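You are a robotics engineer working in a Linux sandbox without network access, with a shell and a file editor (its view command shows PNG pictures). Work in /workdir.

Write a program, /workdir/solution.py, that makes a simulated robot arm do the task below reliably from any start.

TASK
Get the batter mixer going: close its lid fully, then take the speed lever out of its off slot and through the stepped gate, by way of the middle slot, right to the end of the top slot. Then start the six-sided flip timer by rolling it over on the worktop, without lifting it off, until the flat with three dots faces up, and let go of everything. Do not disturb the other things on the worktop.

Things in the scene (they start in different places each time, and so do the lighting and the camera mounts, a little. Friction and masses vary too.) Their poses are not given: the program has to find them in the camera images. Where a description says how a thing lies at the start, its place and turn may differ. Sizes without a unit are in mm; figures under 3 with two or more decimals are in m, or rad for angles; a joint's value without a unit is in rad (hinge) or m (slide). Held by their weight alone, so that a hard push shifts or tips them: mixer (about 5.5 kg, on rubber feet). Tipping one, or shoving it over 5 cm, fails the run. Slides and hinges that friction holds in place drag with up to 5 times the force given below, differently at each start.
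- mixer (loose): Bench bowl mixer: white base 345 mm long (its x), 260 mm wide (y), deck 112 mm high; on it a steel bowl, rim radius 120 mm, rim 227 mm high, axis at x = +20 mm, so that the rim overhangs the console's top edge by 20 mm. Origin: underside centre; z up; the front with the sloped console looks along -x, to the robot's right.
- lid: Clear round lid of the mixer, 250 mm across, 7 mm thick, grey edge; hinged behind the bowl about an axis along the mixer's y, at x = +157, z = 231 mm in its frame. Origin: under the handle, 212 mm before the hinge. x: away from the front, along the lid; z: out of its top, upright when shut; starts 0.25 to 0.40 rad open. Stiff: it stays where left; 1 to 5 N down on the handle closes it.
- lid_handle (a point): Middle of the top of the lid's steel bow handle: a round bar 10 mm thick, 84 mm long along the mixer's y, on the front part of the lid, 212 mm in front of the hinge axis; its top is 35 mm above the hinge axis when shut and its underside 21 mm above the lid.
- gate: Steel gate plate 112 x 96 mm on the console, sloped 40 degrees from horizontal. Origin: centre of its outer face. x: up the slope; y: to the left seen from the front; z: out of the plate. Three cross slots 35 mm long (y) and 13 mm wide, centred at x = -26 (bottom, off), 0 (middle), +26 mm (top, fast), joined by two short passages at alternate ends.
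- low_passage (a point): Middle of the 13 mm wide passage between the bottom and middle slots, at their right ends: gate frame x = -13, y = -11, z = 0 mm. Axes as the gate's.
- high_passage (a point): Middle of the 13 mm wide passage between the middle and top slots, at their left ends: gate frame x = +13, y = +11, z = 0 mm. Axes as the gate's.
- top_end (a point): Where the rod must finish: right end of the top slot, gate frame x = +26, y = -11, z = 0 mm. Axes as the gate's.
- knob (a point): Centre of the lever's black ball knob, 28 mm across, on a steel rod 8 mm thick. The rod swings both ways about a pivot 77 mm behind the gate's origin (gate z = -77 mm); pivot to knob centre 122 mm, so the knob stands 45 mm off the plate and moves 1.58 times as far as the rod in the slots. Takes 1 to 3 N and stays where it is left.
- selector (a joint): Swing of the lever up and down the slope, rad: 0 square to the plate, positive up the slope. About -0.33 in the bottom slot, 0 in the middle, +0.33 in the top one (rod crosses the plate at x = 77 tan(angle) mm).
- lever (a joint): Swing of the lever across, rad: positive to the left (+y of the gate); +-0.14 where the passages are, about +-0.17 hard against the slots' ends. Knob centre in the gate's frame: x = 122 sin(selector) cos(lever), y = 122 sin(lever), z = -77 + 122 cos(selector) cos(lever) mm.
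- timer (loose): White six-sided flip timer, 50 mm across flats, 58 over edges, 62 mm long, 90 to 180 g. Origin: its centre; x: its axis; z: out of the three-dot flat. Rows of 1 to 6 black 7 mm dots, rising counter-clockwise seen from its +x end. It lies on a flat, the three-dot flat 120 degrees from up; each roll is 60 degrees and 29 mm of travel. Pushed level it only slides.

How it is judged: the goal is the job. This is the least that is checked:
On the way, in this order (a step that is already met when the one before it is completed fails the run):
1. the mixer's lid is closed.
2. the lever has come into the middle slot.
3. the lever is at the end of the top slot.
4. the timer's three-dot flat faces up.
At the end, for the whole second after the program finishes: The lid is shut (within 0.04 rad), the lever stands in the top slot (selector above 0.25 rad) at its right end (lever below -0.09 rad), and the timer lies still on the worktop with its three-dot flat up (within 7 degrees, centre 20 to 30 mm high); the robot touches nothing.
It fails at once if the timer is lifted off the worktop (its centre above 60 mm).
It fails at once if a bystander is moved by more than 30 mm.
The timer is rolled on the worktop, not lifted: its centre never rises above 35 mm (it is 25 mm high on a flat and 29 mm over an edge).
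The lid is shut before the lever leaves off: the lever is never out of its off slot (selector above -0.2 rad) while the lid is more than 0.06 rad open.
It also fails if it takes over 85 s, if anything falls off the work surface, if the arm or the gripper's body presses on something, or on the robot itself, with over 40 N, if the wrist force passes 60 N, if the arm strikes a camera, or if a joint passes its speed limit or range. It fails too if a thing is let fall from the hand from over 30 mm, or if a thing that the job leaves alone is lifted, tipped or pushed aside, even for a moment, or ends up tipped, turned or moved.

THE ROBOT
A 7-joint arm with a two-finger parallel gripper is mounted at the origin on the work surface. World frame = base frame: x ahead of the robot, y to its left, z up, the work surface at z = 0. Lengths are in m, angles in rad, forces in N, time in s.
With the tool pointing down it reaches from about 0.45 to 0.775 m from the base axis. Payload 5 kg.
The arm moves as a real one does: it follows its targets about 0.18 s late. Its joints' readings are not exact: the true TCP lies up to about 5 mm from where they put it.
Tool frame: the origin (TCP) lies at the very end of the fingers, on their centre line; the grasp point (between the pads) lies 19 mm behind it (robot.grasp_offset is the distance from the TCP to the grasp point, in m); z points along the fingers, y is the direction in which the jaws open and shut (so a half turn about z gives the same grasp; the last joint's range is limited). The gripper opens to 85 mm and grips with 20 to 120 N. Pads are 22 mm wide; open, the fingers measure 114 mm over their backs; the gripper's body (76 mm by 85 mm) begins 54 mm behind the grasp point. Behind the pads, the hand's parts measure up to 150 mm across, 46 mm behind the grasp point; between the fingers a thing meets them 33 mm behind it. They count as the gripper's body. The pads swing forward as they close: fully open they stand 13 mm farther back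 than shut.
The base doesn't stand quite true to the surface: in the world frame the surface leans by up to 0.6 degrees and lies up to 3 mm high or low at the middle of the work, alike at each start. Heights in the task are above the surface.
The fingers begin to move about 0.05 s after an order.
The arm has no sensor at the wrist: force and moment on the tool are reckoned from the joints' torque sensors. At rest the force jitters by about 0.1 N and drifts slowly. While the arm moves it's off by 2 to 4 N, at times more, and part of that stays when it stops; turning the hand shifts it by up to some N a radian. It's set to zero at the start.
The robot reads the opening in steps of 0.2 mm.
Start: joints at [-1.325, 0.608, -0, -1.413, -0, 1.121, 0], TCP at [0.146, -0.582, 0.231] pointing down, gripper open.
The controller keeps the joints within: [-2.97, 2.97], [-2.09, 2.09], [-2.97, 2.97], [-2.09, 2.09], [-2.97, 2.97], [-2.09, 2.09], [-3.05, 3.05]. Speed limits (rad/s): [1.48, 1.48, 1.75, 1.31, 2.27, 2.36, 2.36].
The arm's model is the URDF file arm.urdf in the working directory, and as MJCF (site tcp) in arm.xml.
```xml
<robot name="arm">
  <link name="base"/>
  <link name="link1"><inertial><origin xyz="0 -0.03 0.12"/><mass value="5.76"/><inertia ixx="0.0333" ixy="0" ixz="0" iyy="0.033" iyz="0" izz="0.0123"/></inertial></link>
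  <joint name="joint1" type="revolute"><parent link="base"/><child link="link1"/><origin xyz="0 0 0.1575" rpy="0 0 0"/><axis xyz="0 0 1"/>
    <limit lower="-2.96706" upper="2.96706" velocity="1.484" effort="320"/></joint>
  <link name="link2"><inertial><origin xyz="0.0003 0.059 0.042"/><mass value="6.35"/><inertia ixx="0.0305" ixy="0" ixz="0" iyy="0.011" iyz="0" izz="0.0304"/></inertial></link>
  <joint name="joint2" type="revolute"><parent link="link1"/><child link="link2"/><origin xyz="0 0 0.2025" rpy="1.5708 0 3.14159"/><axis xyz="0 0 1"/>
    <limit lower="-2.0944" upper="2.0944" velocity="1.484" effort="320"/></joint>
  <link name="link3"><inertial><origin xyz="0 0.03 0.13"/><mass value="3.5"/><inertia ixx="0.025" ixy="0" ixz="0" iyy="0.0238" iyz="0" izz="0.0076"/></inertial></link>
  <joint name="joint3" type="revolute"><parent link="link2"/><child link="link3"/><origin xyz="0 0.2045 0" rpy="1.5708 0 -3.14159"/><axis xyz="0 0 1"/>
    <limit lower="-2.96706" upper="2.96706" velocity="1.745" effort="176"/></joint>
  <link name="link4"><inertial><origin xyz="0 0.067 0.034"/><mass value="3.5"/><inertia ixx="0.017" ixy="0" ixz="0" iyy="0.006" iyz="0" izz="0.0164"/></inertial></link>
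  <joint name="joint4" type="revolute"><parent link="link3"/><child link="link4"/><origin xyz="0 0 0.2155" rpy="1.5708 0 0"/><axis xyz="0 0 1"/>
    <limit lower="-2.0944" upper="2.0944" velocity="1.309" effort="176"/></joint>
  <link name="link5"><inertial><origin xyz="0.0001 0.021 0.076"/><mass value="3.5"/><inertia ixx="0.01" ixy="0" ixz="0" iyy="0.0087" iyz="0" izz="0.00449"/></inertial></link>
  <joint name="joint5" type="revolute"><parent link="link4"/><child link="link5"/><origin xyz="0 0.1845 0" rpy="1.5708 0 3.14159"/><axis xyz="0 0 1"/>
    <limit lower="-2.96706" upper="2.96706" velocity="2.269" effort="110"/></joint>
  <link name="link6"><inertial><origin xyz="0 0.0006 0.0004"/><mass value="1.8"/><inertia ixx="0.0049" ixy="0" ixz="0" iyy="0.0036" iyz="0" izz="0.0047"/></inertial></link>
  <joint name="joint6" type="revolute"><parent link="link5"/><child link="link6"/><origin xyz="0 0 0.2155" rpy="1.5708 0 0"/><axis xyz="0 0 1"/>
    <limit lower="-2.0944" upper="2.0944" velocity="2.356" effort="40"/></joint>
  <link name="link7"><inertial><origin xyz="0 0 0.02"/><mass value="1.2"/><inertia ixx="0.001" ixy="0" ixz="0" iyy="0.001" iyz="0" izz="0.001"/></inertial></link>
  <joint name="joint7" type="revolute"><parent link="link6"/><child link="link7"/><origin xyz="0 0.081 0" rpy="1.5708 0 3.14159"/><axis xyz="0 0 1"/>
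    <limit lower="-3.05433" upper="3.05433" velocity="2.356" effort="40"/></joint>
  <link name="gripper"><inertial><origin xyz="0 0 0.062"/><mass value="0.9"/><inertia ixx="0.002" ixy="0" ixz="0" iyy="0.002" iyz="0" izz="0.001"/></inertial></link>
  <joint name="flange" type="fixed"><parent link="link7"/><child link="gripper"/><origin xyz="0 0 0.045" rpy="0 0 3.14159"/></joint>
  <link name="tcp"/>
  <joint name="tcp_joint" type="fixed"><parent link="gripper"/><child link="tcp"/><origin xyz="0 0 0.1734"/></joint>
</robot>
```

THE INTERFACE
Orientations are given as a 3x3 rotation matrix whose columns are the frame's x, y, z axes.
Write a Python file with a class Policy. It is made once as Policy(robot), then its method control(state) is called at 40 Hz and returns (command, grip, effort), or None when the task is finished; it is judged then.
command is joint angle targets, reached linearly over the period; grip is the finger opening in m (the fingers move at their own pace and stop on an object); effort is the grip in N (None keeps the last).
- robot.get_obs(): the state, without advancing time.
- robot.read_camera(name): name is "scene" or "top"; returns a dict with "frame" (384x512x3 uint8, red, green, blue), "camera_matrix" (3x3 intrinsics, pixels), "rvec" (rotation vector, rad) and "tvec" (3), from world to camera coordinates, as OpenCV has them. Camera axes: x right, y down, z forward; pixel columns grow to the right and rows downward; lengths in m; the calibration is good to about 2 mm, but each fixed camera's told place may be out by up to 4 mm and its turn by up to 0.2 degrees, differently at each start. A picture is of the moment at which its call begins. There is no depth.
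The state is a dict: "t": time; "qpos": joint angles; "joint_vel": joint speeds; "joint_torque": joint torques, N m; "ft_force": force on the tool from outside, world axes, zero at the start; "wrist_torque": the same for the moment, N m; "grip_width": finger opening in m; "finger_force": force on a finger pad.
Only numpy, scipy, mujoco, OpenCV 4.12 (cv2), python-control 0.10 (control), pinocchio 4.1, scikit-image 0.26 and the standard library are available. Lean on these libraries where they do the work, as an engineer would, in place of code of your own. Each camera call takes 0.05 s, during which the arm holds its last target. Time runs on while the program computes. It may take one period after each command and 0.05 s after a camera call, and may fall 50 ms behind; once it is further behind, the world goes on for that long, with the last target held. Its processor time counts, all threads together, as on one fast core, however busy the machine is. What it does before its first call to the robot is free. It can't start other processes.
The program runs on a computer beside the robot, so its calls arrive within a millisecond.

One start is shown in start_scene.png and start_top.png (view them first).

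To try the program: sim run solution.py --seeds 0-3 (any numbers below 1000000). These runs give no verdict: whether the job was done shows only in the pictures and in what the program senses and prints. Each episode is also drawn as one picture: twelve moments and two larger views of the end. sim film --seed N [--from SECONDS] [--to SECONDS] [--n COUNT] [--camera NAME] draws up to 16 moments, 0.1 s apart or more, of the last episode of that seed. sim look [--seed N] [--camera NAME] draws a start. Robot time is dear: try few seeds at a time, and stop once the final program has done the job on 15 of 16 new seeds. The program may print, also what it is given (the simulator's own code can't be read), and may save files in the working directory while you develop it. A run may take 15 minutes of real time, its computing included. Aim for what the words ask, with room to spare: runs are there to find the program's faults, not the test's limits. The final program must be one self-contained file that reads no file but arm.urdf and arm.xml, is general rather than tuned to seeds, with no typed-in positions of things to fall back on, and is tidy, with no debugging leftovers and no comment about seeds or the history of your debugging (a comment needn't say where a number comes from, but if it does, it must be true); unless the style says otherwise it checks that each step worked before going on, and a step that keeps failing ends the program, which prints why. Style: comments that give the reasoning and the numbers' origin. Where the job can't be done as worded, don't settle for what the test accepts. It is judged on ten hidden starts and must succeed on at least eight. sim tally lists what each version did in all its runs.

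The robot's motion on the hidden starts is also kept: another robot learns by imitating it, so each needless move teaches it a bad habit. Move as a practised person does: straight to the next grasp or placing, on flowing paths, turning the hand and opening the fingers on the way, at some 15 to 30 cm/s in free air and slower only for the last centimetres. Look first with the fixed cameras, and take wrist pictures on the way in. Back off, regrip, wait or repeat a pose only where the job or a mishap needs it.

View /workdir/start_scene.png

View /workdir/start_top.png

```bash
cd /workdir; ls -la; cat arm.xml; sim --help; nproc; python -V
```

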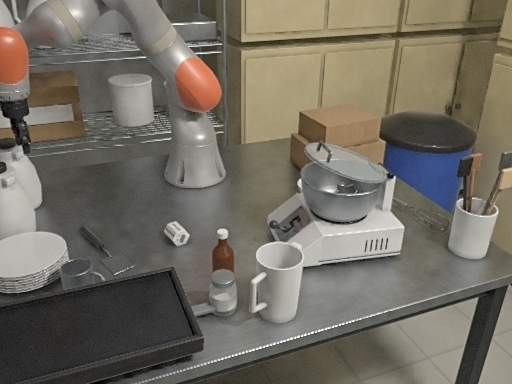

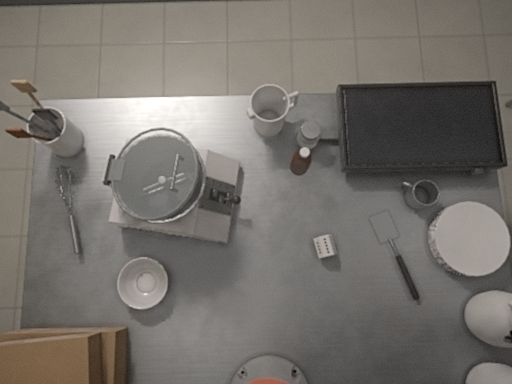

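```text
total 548
drwxr-xr-x  3 agent agent   4096 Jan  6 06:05 .
drwxr-xr-x 23 root  root    4096 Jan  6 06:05 ..
-rw-r--r--  1 agent agent   3293 Jan  1  1970 arm.urdf
-rw-r--r--  1 agent agent   2247 Jan  1  1970 arm.xml
drwxr-xr-x  2 agent agent   4096 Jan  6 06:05 pics
-rw-r--r--  1 agent agent 287778 Jan  1  1970 start_scene.png
-rw-r--r--  1 agent agent 246740 Jan  1  1970 start_top.png
<mujoco model="arm">
  <compiler angle="radian" eulerseq="XYZ"/>
  <worldbody>
    <body name="link1" pos="0 0 0.1575" euler="0 0 0">
      <joint name="joint1" axis="0 0 1" range="-2.96706 2.96706" armature="6.59"/>
      <inertial pos="0 -0.03 0.12" mass="5.76" fullinertia="0.0333 0.033 0.0123 0 0 0"/>
      <body name="link2" pos="0 0 0.2025" euler="1.5708 0 3.14159">
        <joint name="joint2" axis="0 0 1" range="-2.0944 2.0944" armature="6.58"/>
        <inertial pos="0.0003 0.059 0.042" mass="6.35" fullinertia="0.0305 0.011 0.0304 0 0 0"/>
        <body name="link3" pos="0 0.2045 0" euler="1.5708 0 -3.14159">
          <joint name="joint3" axis="0 0 1" range="-2.96706 2.96706" armature="3.12"/>
          <inertial pos="0 0.03 0.13" mass="3.5" fullinertia="0.025 0.0238 0.0076 0 0 0"/>
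          <body name="link4" pos="0 0 0.2155" euler="1.5708 0 0">
            <joint name="joint4" axis="0 0 1" range="-2.0944 2.0944" armature="3.12"/>
            <inertial pos="0 0.067 0.034" mass="3.5" fullinertia="0.017 0.006 0.0164 0 0 0"/>
            <body name="link5" pos="0 0.1845 0" euler="1.5708 0 3.14159">
              <joint name="joint5" axis="0 0 1" range="-2.96706 2.96706" armature="1.76"/>
              <inertial pos="0.0001 0.021 0.076" mass="3.5" fullinertia="0.01 0.0087 0.00449 0 0 0"/>
              <body name="link6" pos="0 0 0.2155" euler="1.5708 0 0">
                <joint name="joint6" axis="0 0 1" range="-2.0944 2.0944" armature="0.512"/>
                <inertial pos="0 0.0006 0.0004" mass="1.8" fullinertia="0.0049 0.0036 0.0047 0 0 0"/>
                <body name="link7" pos="0 0.081 0" euler="1.5708 0 3.14159">
                  <joint name="joint7" axis="0 0 1" range="-3.05433 3.05433" armature="0.504"/>
                  <inertial pos="0 0 0.02" mass="1.2" fullinertia="0.001 0.001 0.001 0 0 0"/>
                  <body name="gripper" pos="0 0 0.045" euler="0 0 3.14159">
                    <inertial pos="0 0 0.062" mass="0.9" diaginertia="0.002 0.002 0.001"/>
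                    <site name="tcp" pos="0 0 0.1734"/>
                  </body>
                </body>
              </body>
            </body>
          </body>
        </body>
      </body>
    </body>
  </worldbody>
</mujoco>usage: sim [-h] {run,look,film,tally} ...

positional arguments:
  {run,look,film,tally}

options:
  -h, --help            show this help message and exit
4
Python 3.13.15
```

```bash
cd /workdir; sim run --help; sim look --help; sim film --help; sim tally; ls pics; for s in 0 1 2 3; do sim look --seed $s; done; ls pics
```

```text
usage: sim run [-h] [--seeds SEEDS] [--film] program

positional arguments:
  program

options:
  -h, --help     show this help message and exit
  --seeds SEEDS
  --film
usage: sim look [-h] [--seed SEED] [--camera CAMERA]

options:
  -h, --help       show this help message and exit
  --seed SEED
  --camera CAMERA
usage: sim film [-h] [--seed SEED] [--from START] [--to STOP] [--n N]
                [--camera CAMERA]

options:
  -h, --help       show this help message and exit
  --seed SEED
  --from START
  --to STOP
  --n N
  --camera CAMERA
no runs yet
picture: /workdir/pics/look_1.png
picture: /workdir/pics/look_2.png
picture: /workdir/pics/look_3.png
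picture: /workdir/pics/look_4.png
look_1.png
look_2.png
look_3.png
look_4.png
```

View /workdir/pics/look_1.png

View /workdir/pics/look_2.png

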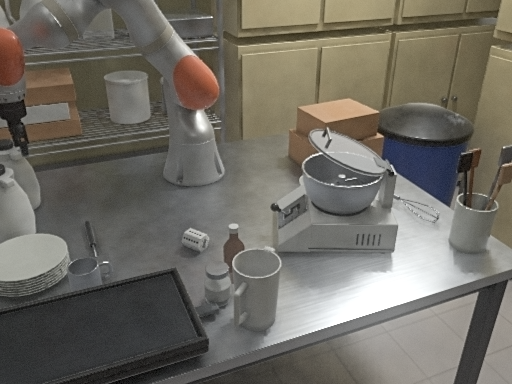

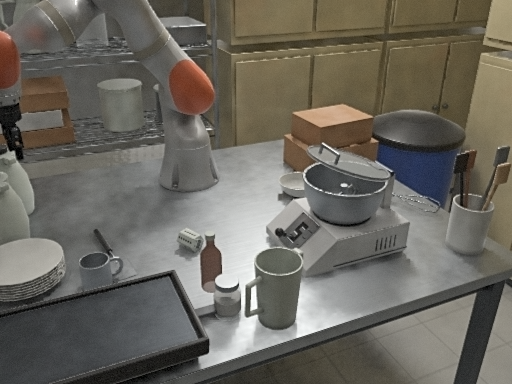

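```bash
cd /workdir; mkdir -p data dev; cat > dev/grab.py <<'E'
import numpy as np, pickle, time, os, glob
class Policy:
    def __init__(s, robot):
        s.r=robot
        d={'obs':robot.get_obs()}
        for c in ('scene','top'):
            d[c]=[robot.read_camera(c) for i in range(3)]
        n=len(glob.glob('/workdir/data/g*.pkl'))
        pickle.dump(d,open('/workdir/data/g%02d.pkl'%n,'wb'))
        print(n,[a for a in dir(robot) if not a.startswith('_')],robot.grasp_offset)
        if n==0: print(d['obs'],{k:v for k,v in d['top'][0].items() if k!='frame'},{k:v for k,v in d['scene'][0].items() if k!='frame'})
    def control(s,st): return None
E
time sim run dev/grab.py --seeds 0-1; ls data pics
```

```text
seed 0: ran (1.6 s)
  peaks (forces smoothed over 0.04 s; joint_speed as a share of its limit): {'wrist_N': 0.02, 'joint_speed': 0.0}
  printed:
    1 ['MotionError', 'get_obs', 'grasp_offset', 'read_camera'] 0.0187
seed 1: ran (1.6 s)
  peaks (forces smoothed over 0.04 s; joint_speed as a share of its limit): {'wrist_N': 0.02, 'joint_speed': 0.0}
  printed:
    0 ['MotionError', 'get_obs', 'grasp_offset', 'read_camera'] 0.0187
    {'t': 0.0, 'qpos': array([-1.32499834e+00,  6.07804359e-01,  1.62071169e-06, -1.41320602e+00,
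            2.68090091e-06,  1.12060467e+00, -4.00355483e-06]), 'joint_vel': array([-1.26680661e-03,  2.29533187e-05,  1.74726928e-03,  1.13541134e-03,
            7.55495034e-04,  1.21019357e-03,  6.71531198e-04]), 'joint_torque': array([-5.17746283e-01, -5.79836985e+01, -7.35550454e-01,  2.39901508e+01,
           -6.51293786e-01,  5.60693058e-03,  1.07043399e-02]), 'ft_force': array([0., 0., 0.]), 'wrist_torque': array([ 0.00292813, -0.00669943,  0.0019821 ]), 'finger_force': 0.0, 'grip_width': 0.085338} {'camera_matrix': array([[426.9240599 ,   0.        , 247.9582883 ],
           [  0.        , 426.9240599 , 195.93062943],
           [  0.        ,   0.        ,   1.        ]]), 'rvec': array([ 2.05464184, -2.14180471,  0.2292354 ]), 'tvec': array([0.05470686, 0.58583984, 1.2490743 ])} {'camera_matrix': array([[492.13116851,   0.        , 254.72978313],
           [  0.        , 492.13116851, 187.28817531],
           [  0.        ,   0.        ,   1.        ]]), 'rvec': array([ 1.76483911,  1.16009989, -0.69632005]), 'tvec': array([-0.26124963, -0.04062886,  1.94744558])}
2 run
data:
g00.pkl
g01.pkl

pics:
look_1.png
look_2.png
look_3.png
look_4.png

real	0m7.609s
user	0m0.044s
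sys	0m0.012s
```

```bash
cd /workdir; mv data/g00.pkl data/s01.pkl; mv data/g01.pkl data/s00.pkl; cat > dev/grab.py <<'E'
import numpy as np, pickle
class Policy:
    def __init__(s, robot):
        d={'obs':robot.get_obs()}
        for c in ('scene','top'):
            d[c]=[robot.read_camera(c) for i in range(3)]
        n='%08d'%int(abs(d['top'][0]['tvec'][0])*1e8)
        pickle.dump(d,open('/workdir/data/g%s.pkl'%n,'wb'))
        print('ID',n)
    def control(s,st): return None
E
sim run dev/grab.py --seeds 2-23 > dev/grab.log; python - <<'E'
import re,os
t=open('dev/grab.log').read()
for s,i in re.findall(r'seed (\d+):.*?ID (\d+)',t,re.S): os.rename(f'data/g{i}.pkl',f'data/s{int(s):02d}.pkl')
import pickle,glob,cv2,numpy as np
D=[pickle.load(open(f,'rb')) for f in sorted(glob.glob('data/s*.pkl'))]
for c in('top','scene'):
    for k in range(2):
        im=np.vstack([np.hstack([D[k*12+r*3+j][c][0]['frame'] for j in range(3)]) for r in range(4)])
        cv2.imwrite(f'pics/all_{c}{k}.png',im[...,::-1])
    for d in D[:6]:
        R=cv2.Rodrigues(d[c][0]['rvec'])[0]; print(c,-R.T@d[c][0]['tvec'],d[c][0]['camera_matrix'][[0,0,1],[0,2,2]], np.std(d[c][0]['frame'].astype(float)-d[c][1]['frame']))
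E
```

View /workdir/pics/all_top0.png

View /workdir/pics/all_scene0.png

```text
top [0.30863479 0.01645015 1.32636543] [426.9240599  247.9582883  195.93062943] 2.6844917578542646
top [0.29341992 0.02618139 1.34892811] [426.9240599  247.9582883  195.93062943] 2.647733426287938
top [0.30307063 0.04408113 1.35214938] [426.9240599  247.9582883  195.93062943] 3.0189409259925513
top [0.31632214 0.0271532  1.35352396] [426.9240599  247.9582883  195.93062943] 2.8181656945418148
top [0.29403162 0.01335266 1.35314721] [426.9240599  247.9582883  195.93062943] 2.747152125890618
top [0.30240406 0.03871005 1.34039634] [426.9240599  247.9582883  195.93062943] 2.8601153471411545
scene [ 1.7053543  -0.46235052  0.88042713] [492.13116851 254.72978313 187.28817531] 3.134910575391351
scene [ 1.70757695 -0.4842091   0.84390098] [492.13116851 254.72978313 187.28817531] 3.2007615533117484
scene [ 1.72540162 -0.45775862  0.86835814] [492.13116851 254.72978313 187.28817531] 3.0350420287230317
scene [ 1.72396586 -0.47365522  0.86941599] [492.13116851 254.72978313 187.28817531] 3.1275906144964734
scene [ 1.7217673  -0.44795837  0.86742446] [492.13116851 254.72978313 187.28817531] 3.115666005095107
scene [ 1.71083887 -0.47576884  0.86712537] [492.13116851 254.72978313 187.28817531] 3.176959325132103
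```

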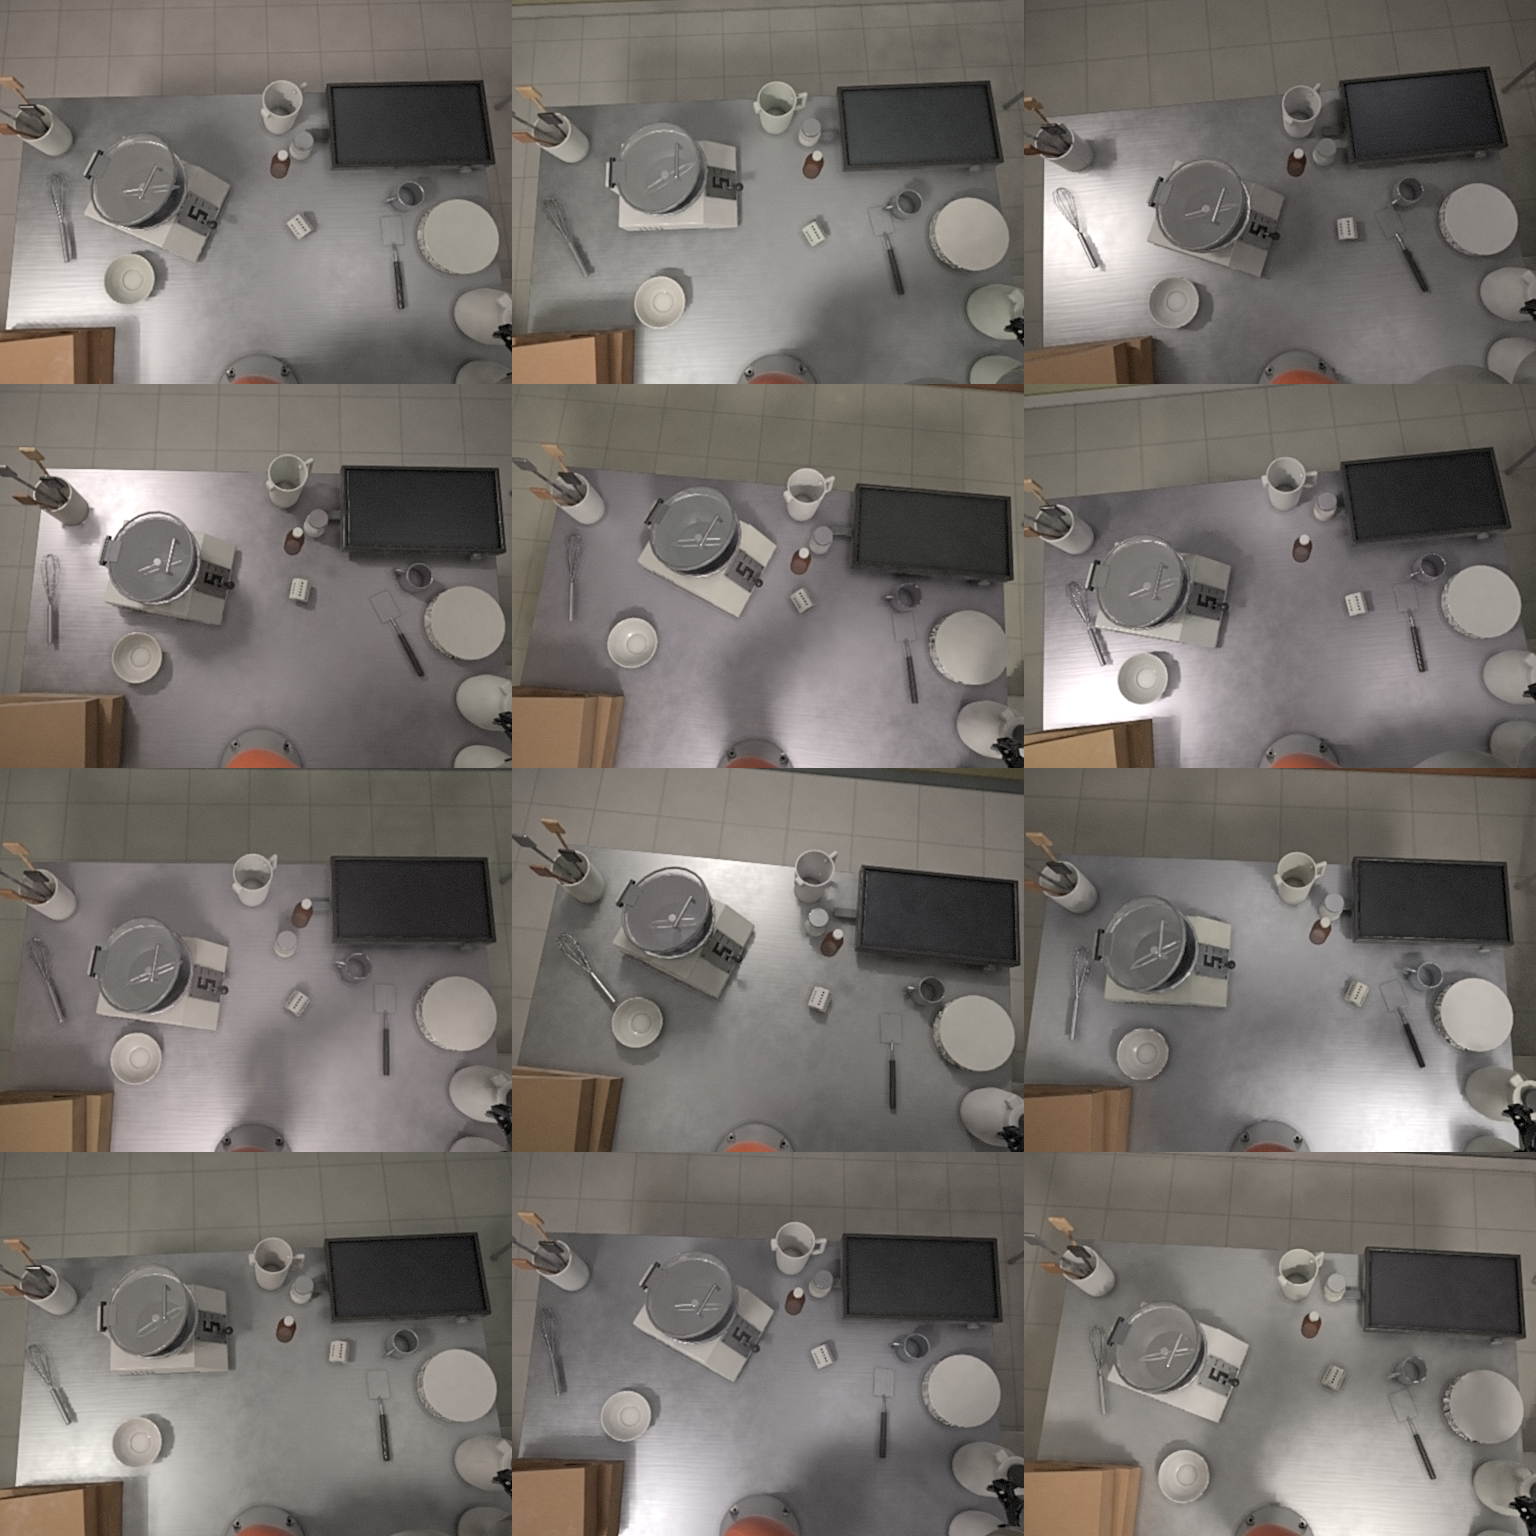

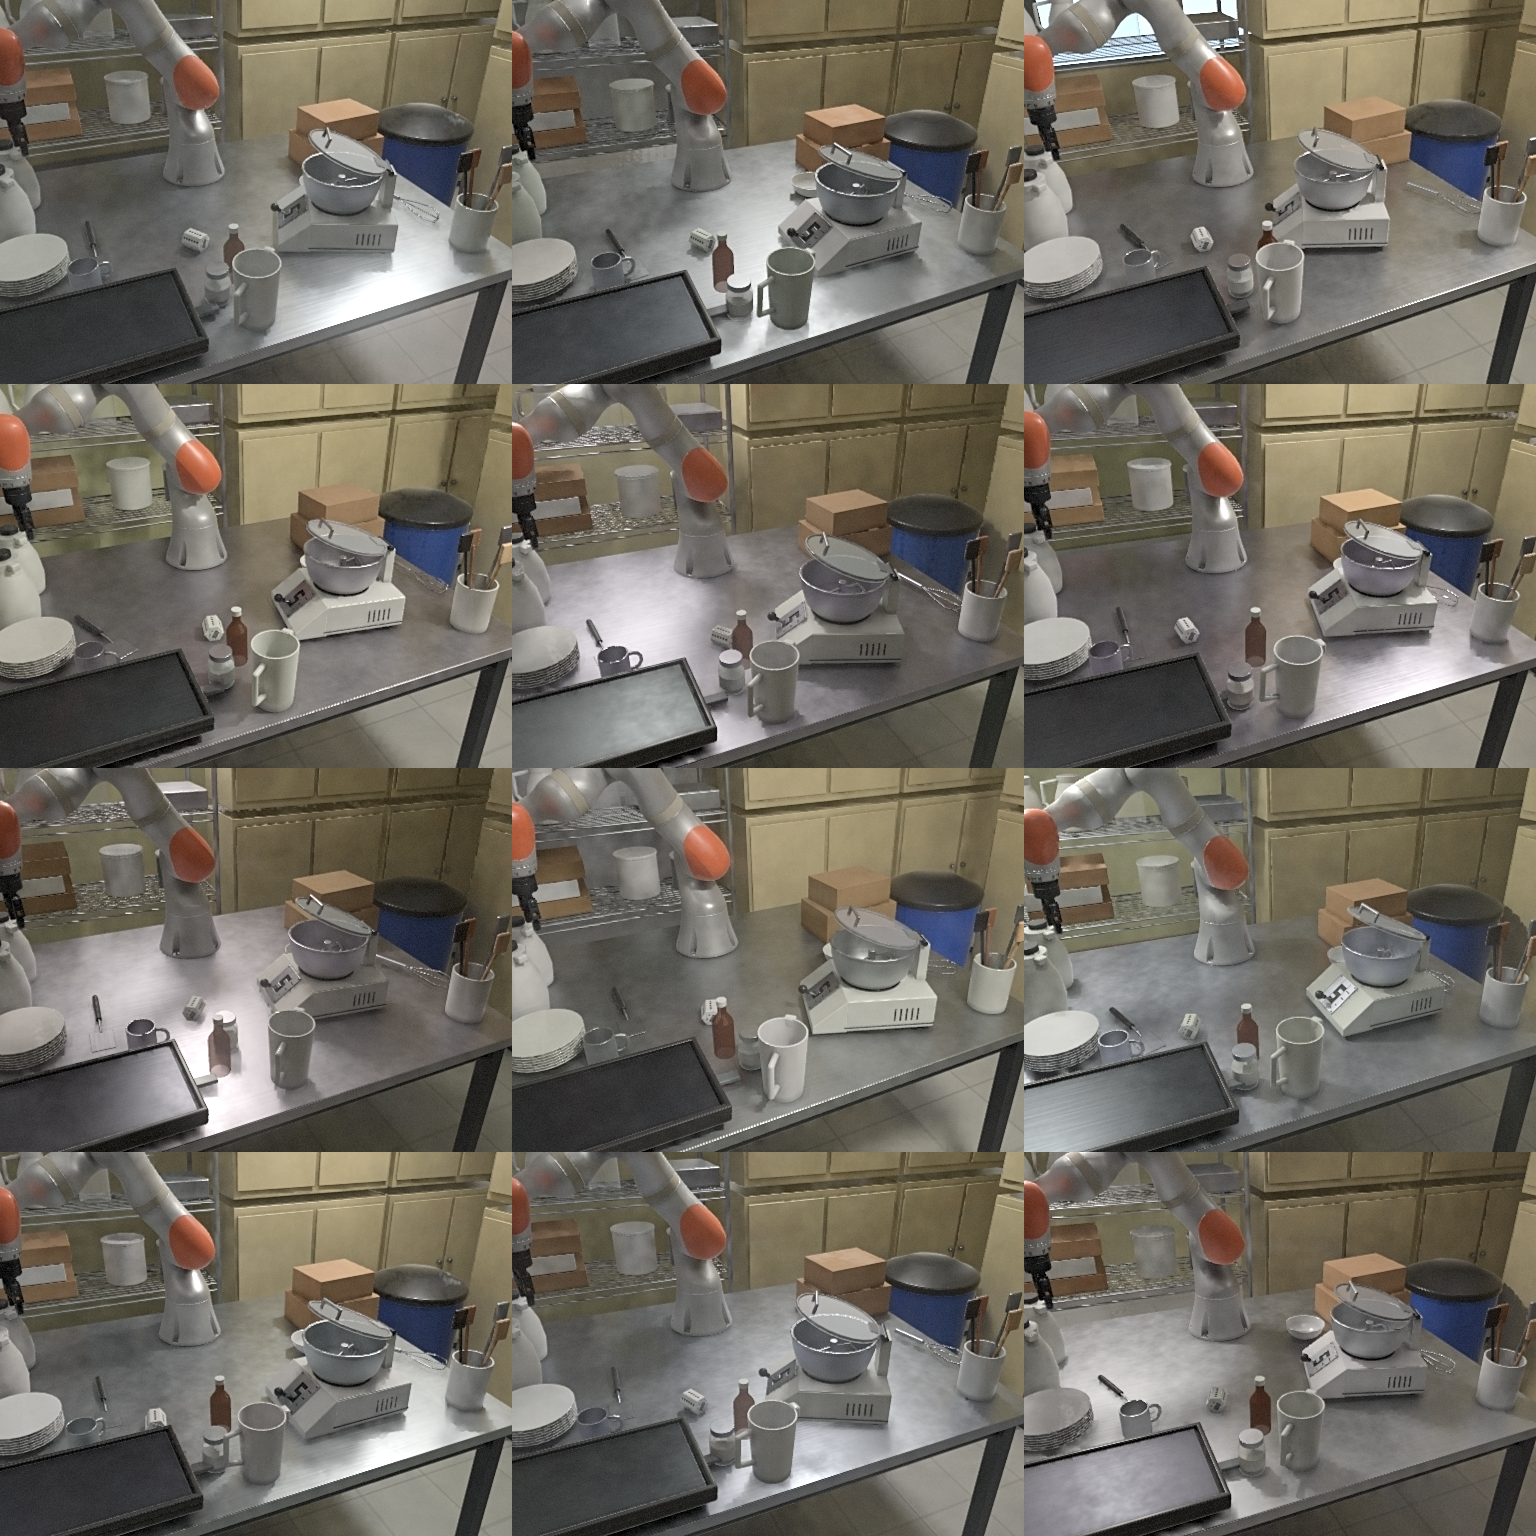

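```bash
cd /workdir; cat > dev/common.py <<'E'
import pickle,glob,cv2,numpy as np
def load():
    return [pickle.load(open(f,'rb')) for f in sorted(glob.glob('/workdir/data/s*.pkl'))]
def avg(d,c): return np.mean([x['frame'] for x in d[c]],0)
def proj(cam,P): return cv2.projectPoints(np.asarray(P,float).reshape(-1,3),cam['rvec'],cam['tvec'],cam['camera_matrix'],None)[0][:,0]
def crop(im,uv,w,h,z):
    M=np.array([[z,0,w*z/2-uv[0]*z],[0,z,h*z/2-uv[1]*z]],float)
    return cv2.warpAffine(im.astype(np.uint8),M,(w*z,h*z),flags=cv2.INTER_CUBIC),M
def save(n,ims,cols):
    ims=list(ims)
    while len(ims)%cols: ims.append(np.zeros_like(ims[0]))
    cv2.imwrite('/workdir/pics/'+n+'.png',np.vstack([np.hstack(ims[i:i+cols]) for i in range(0,len(ims),cols)])[...,::-1])
E
cd dev; python - <<'E'
from common import *
D=load()
save('z1',[crop(avg(D[i],c),proj(D[i][c][0],[.62,.28,.12])[0],190,160,4)[0] for i in (1,3,8) for c in('top','scene')],2)
save('z2',[crop(avg(D[i],c),proj(D[i][c][0],[.52,-.16,.03])[0],64,64,4)[0] for i in range(18) for c in('top','scene')],6)
E
```

View /workdir/pics/z1.png

View /workdir/pics/z2.png

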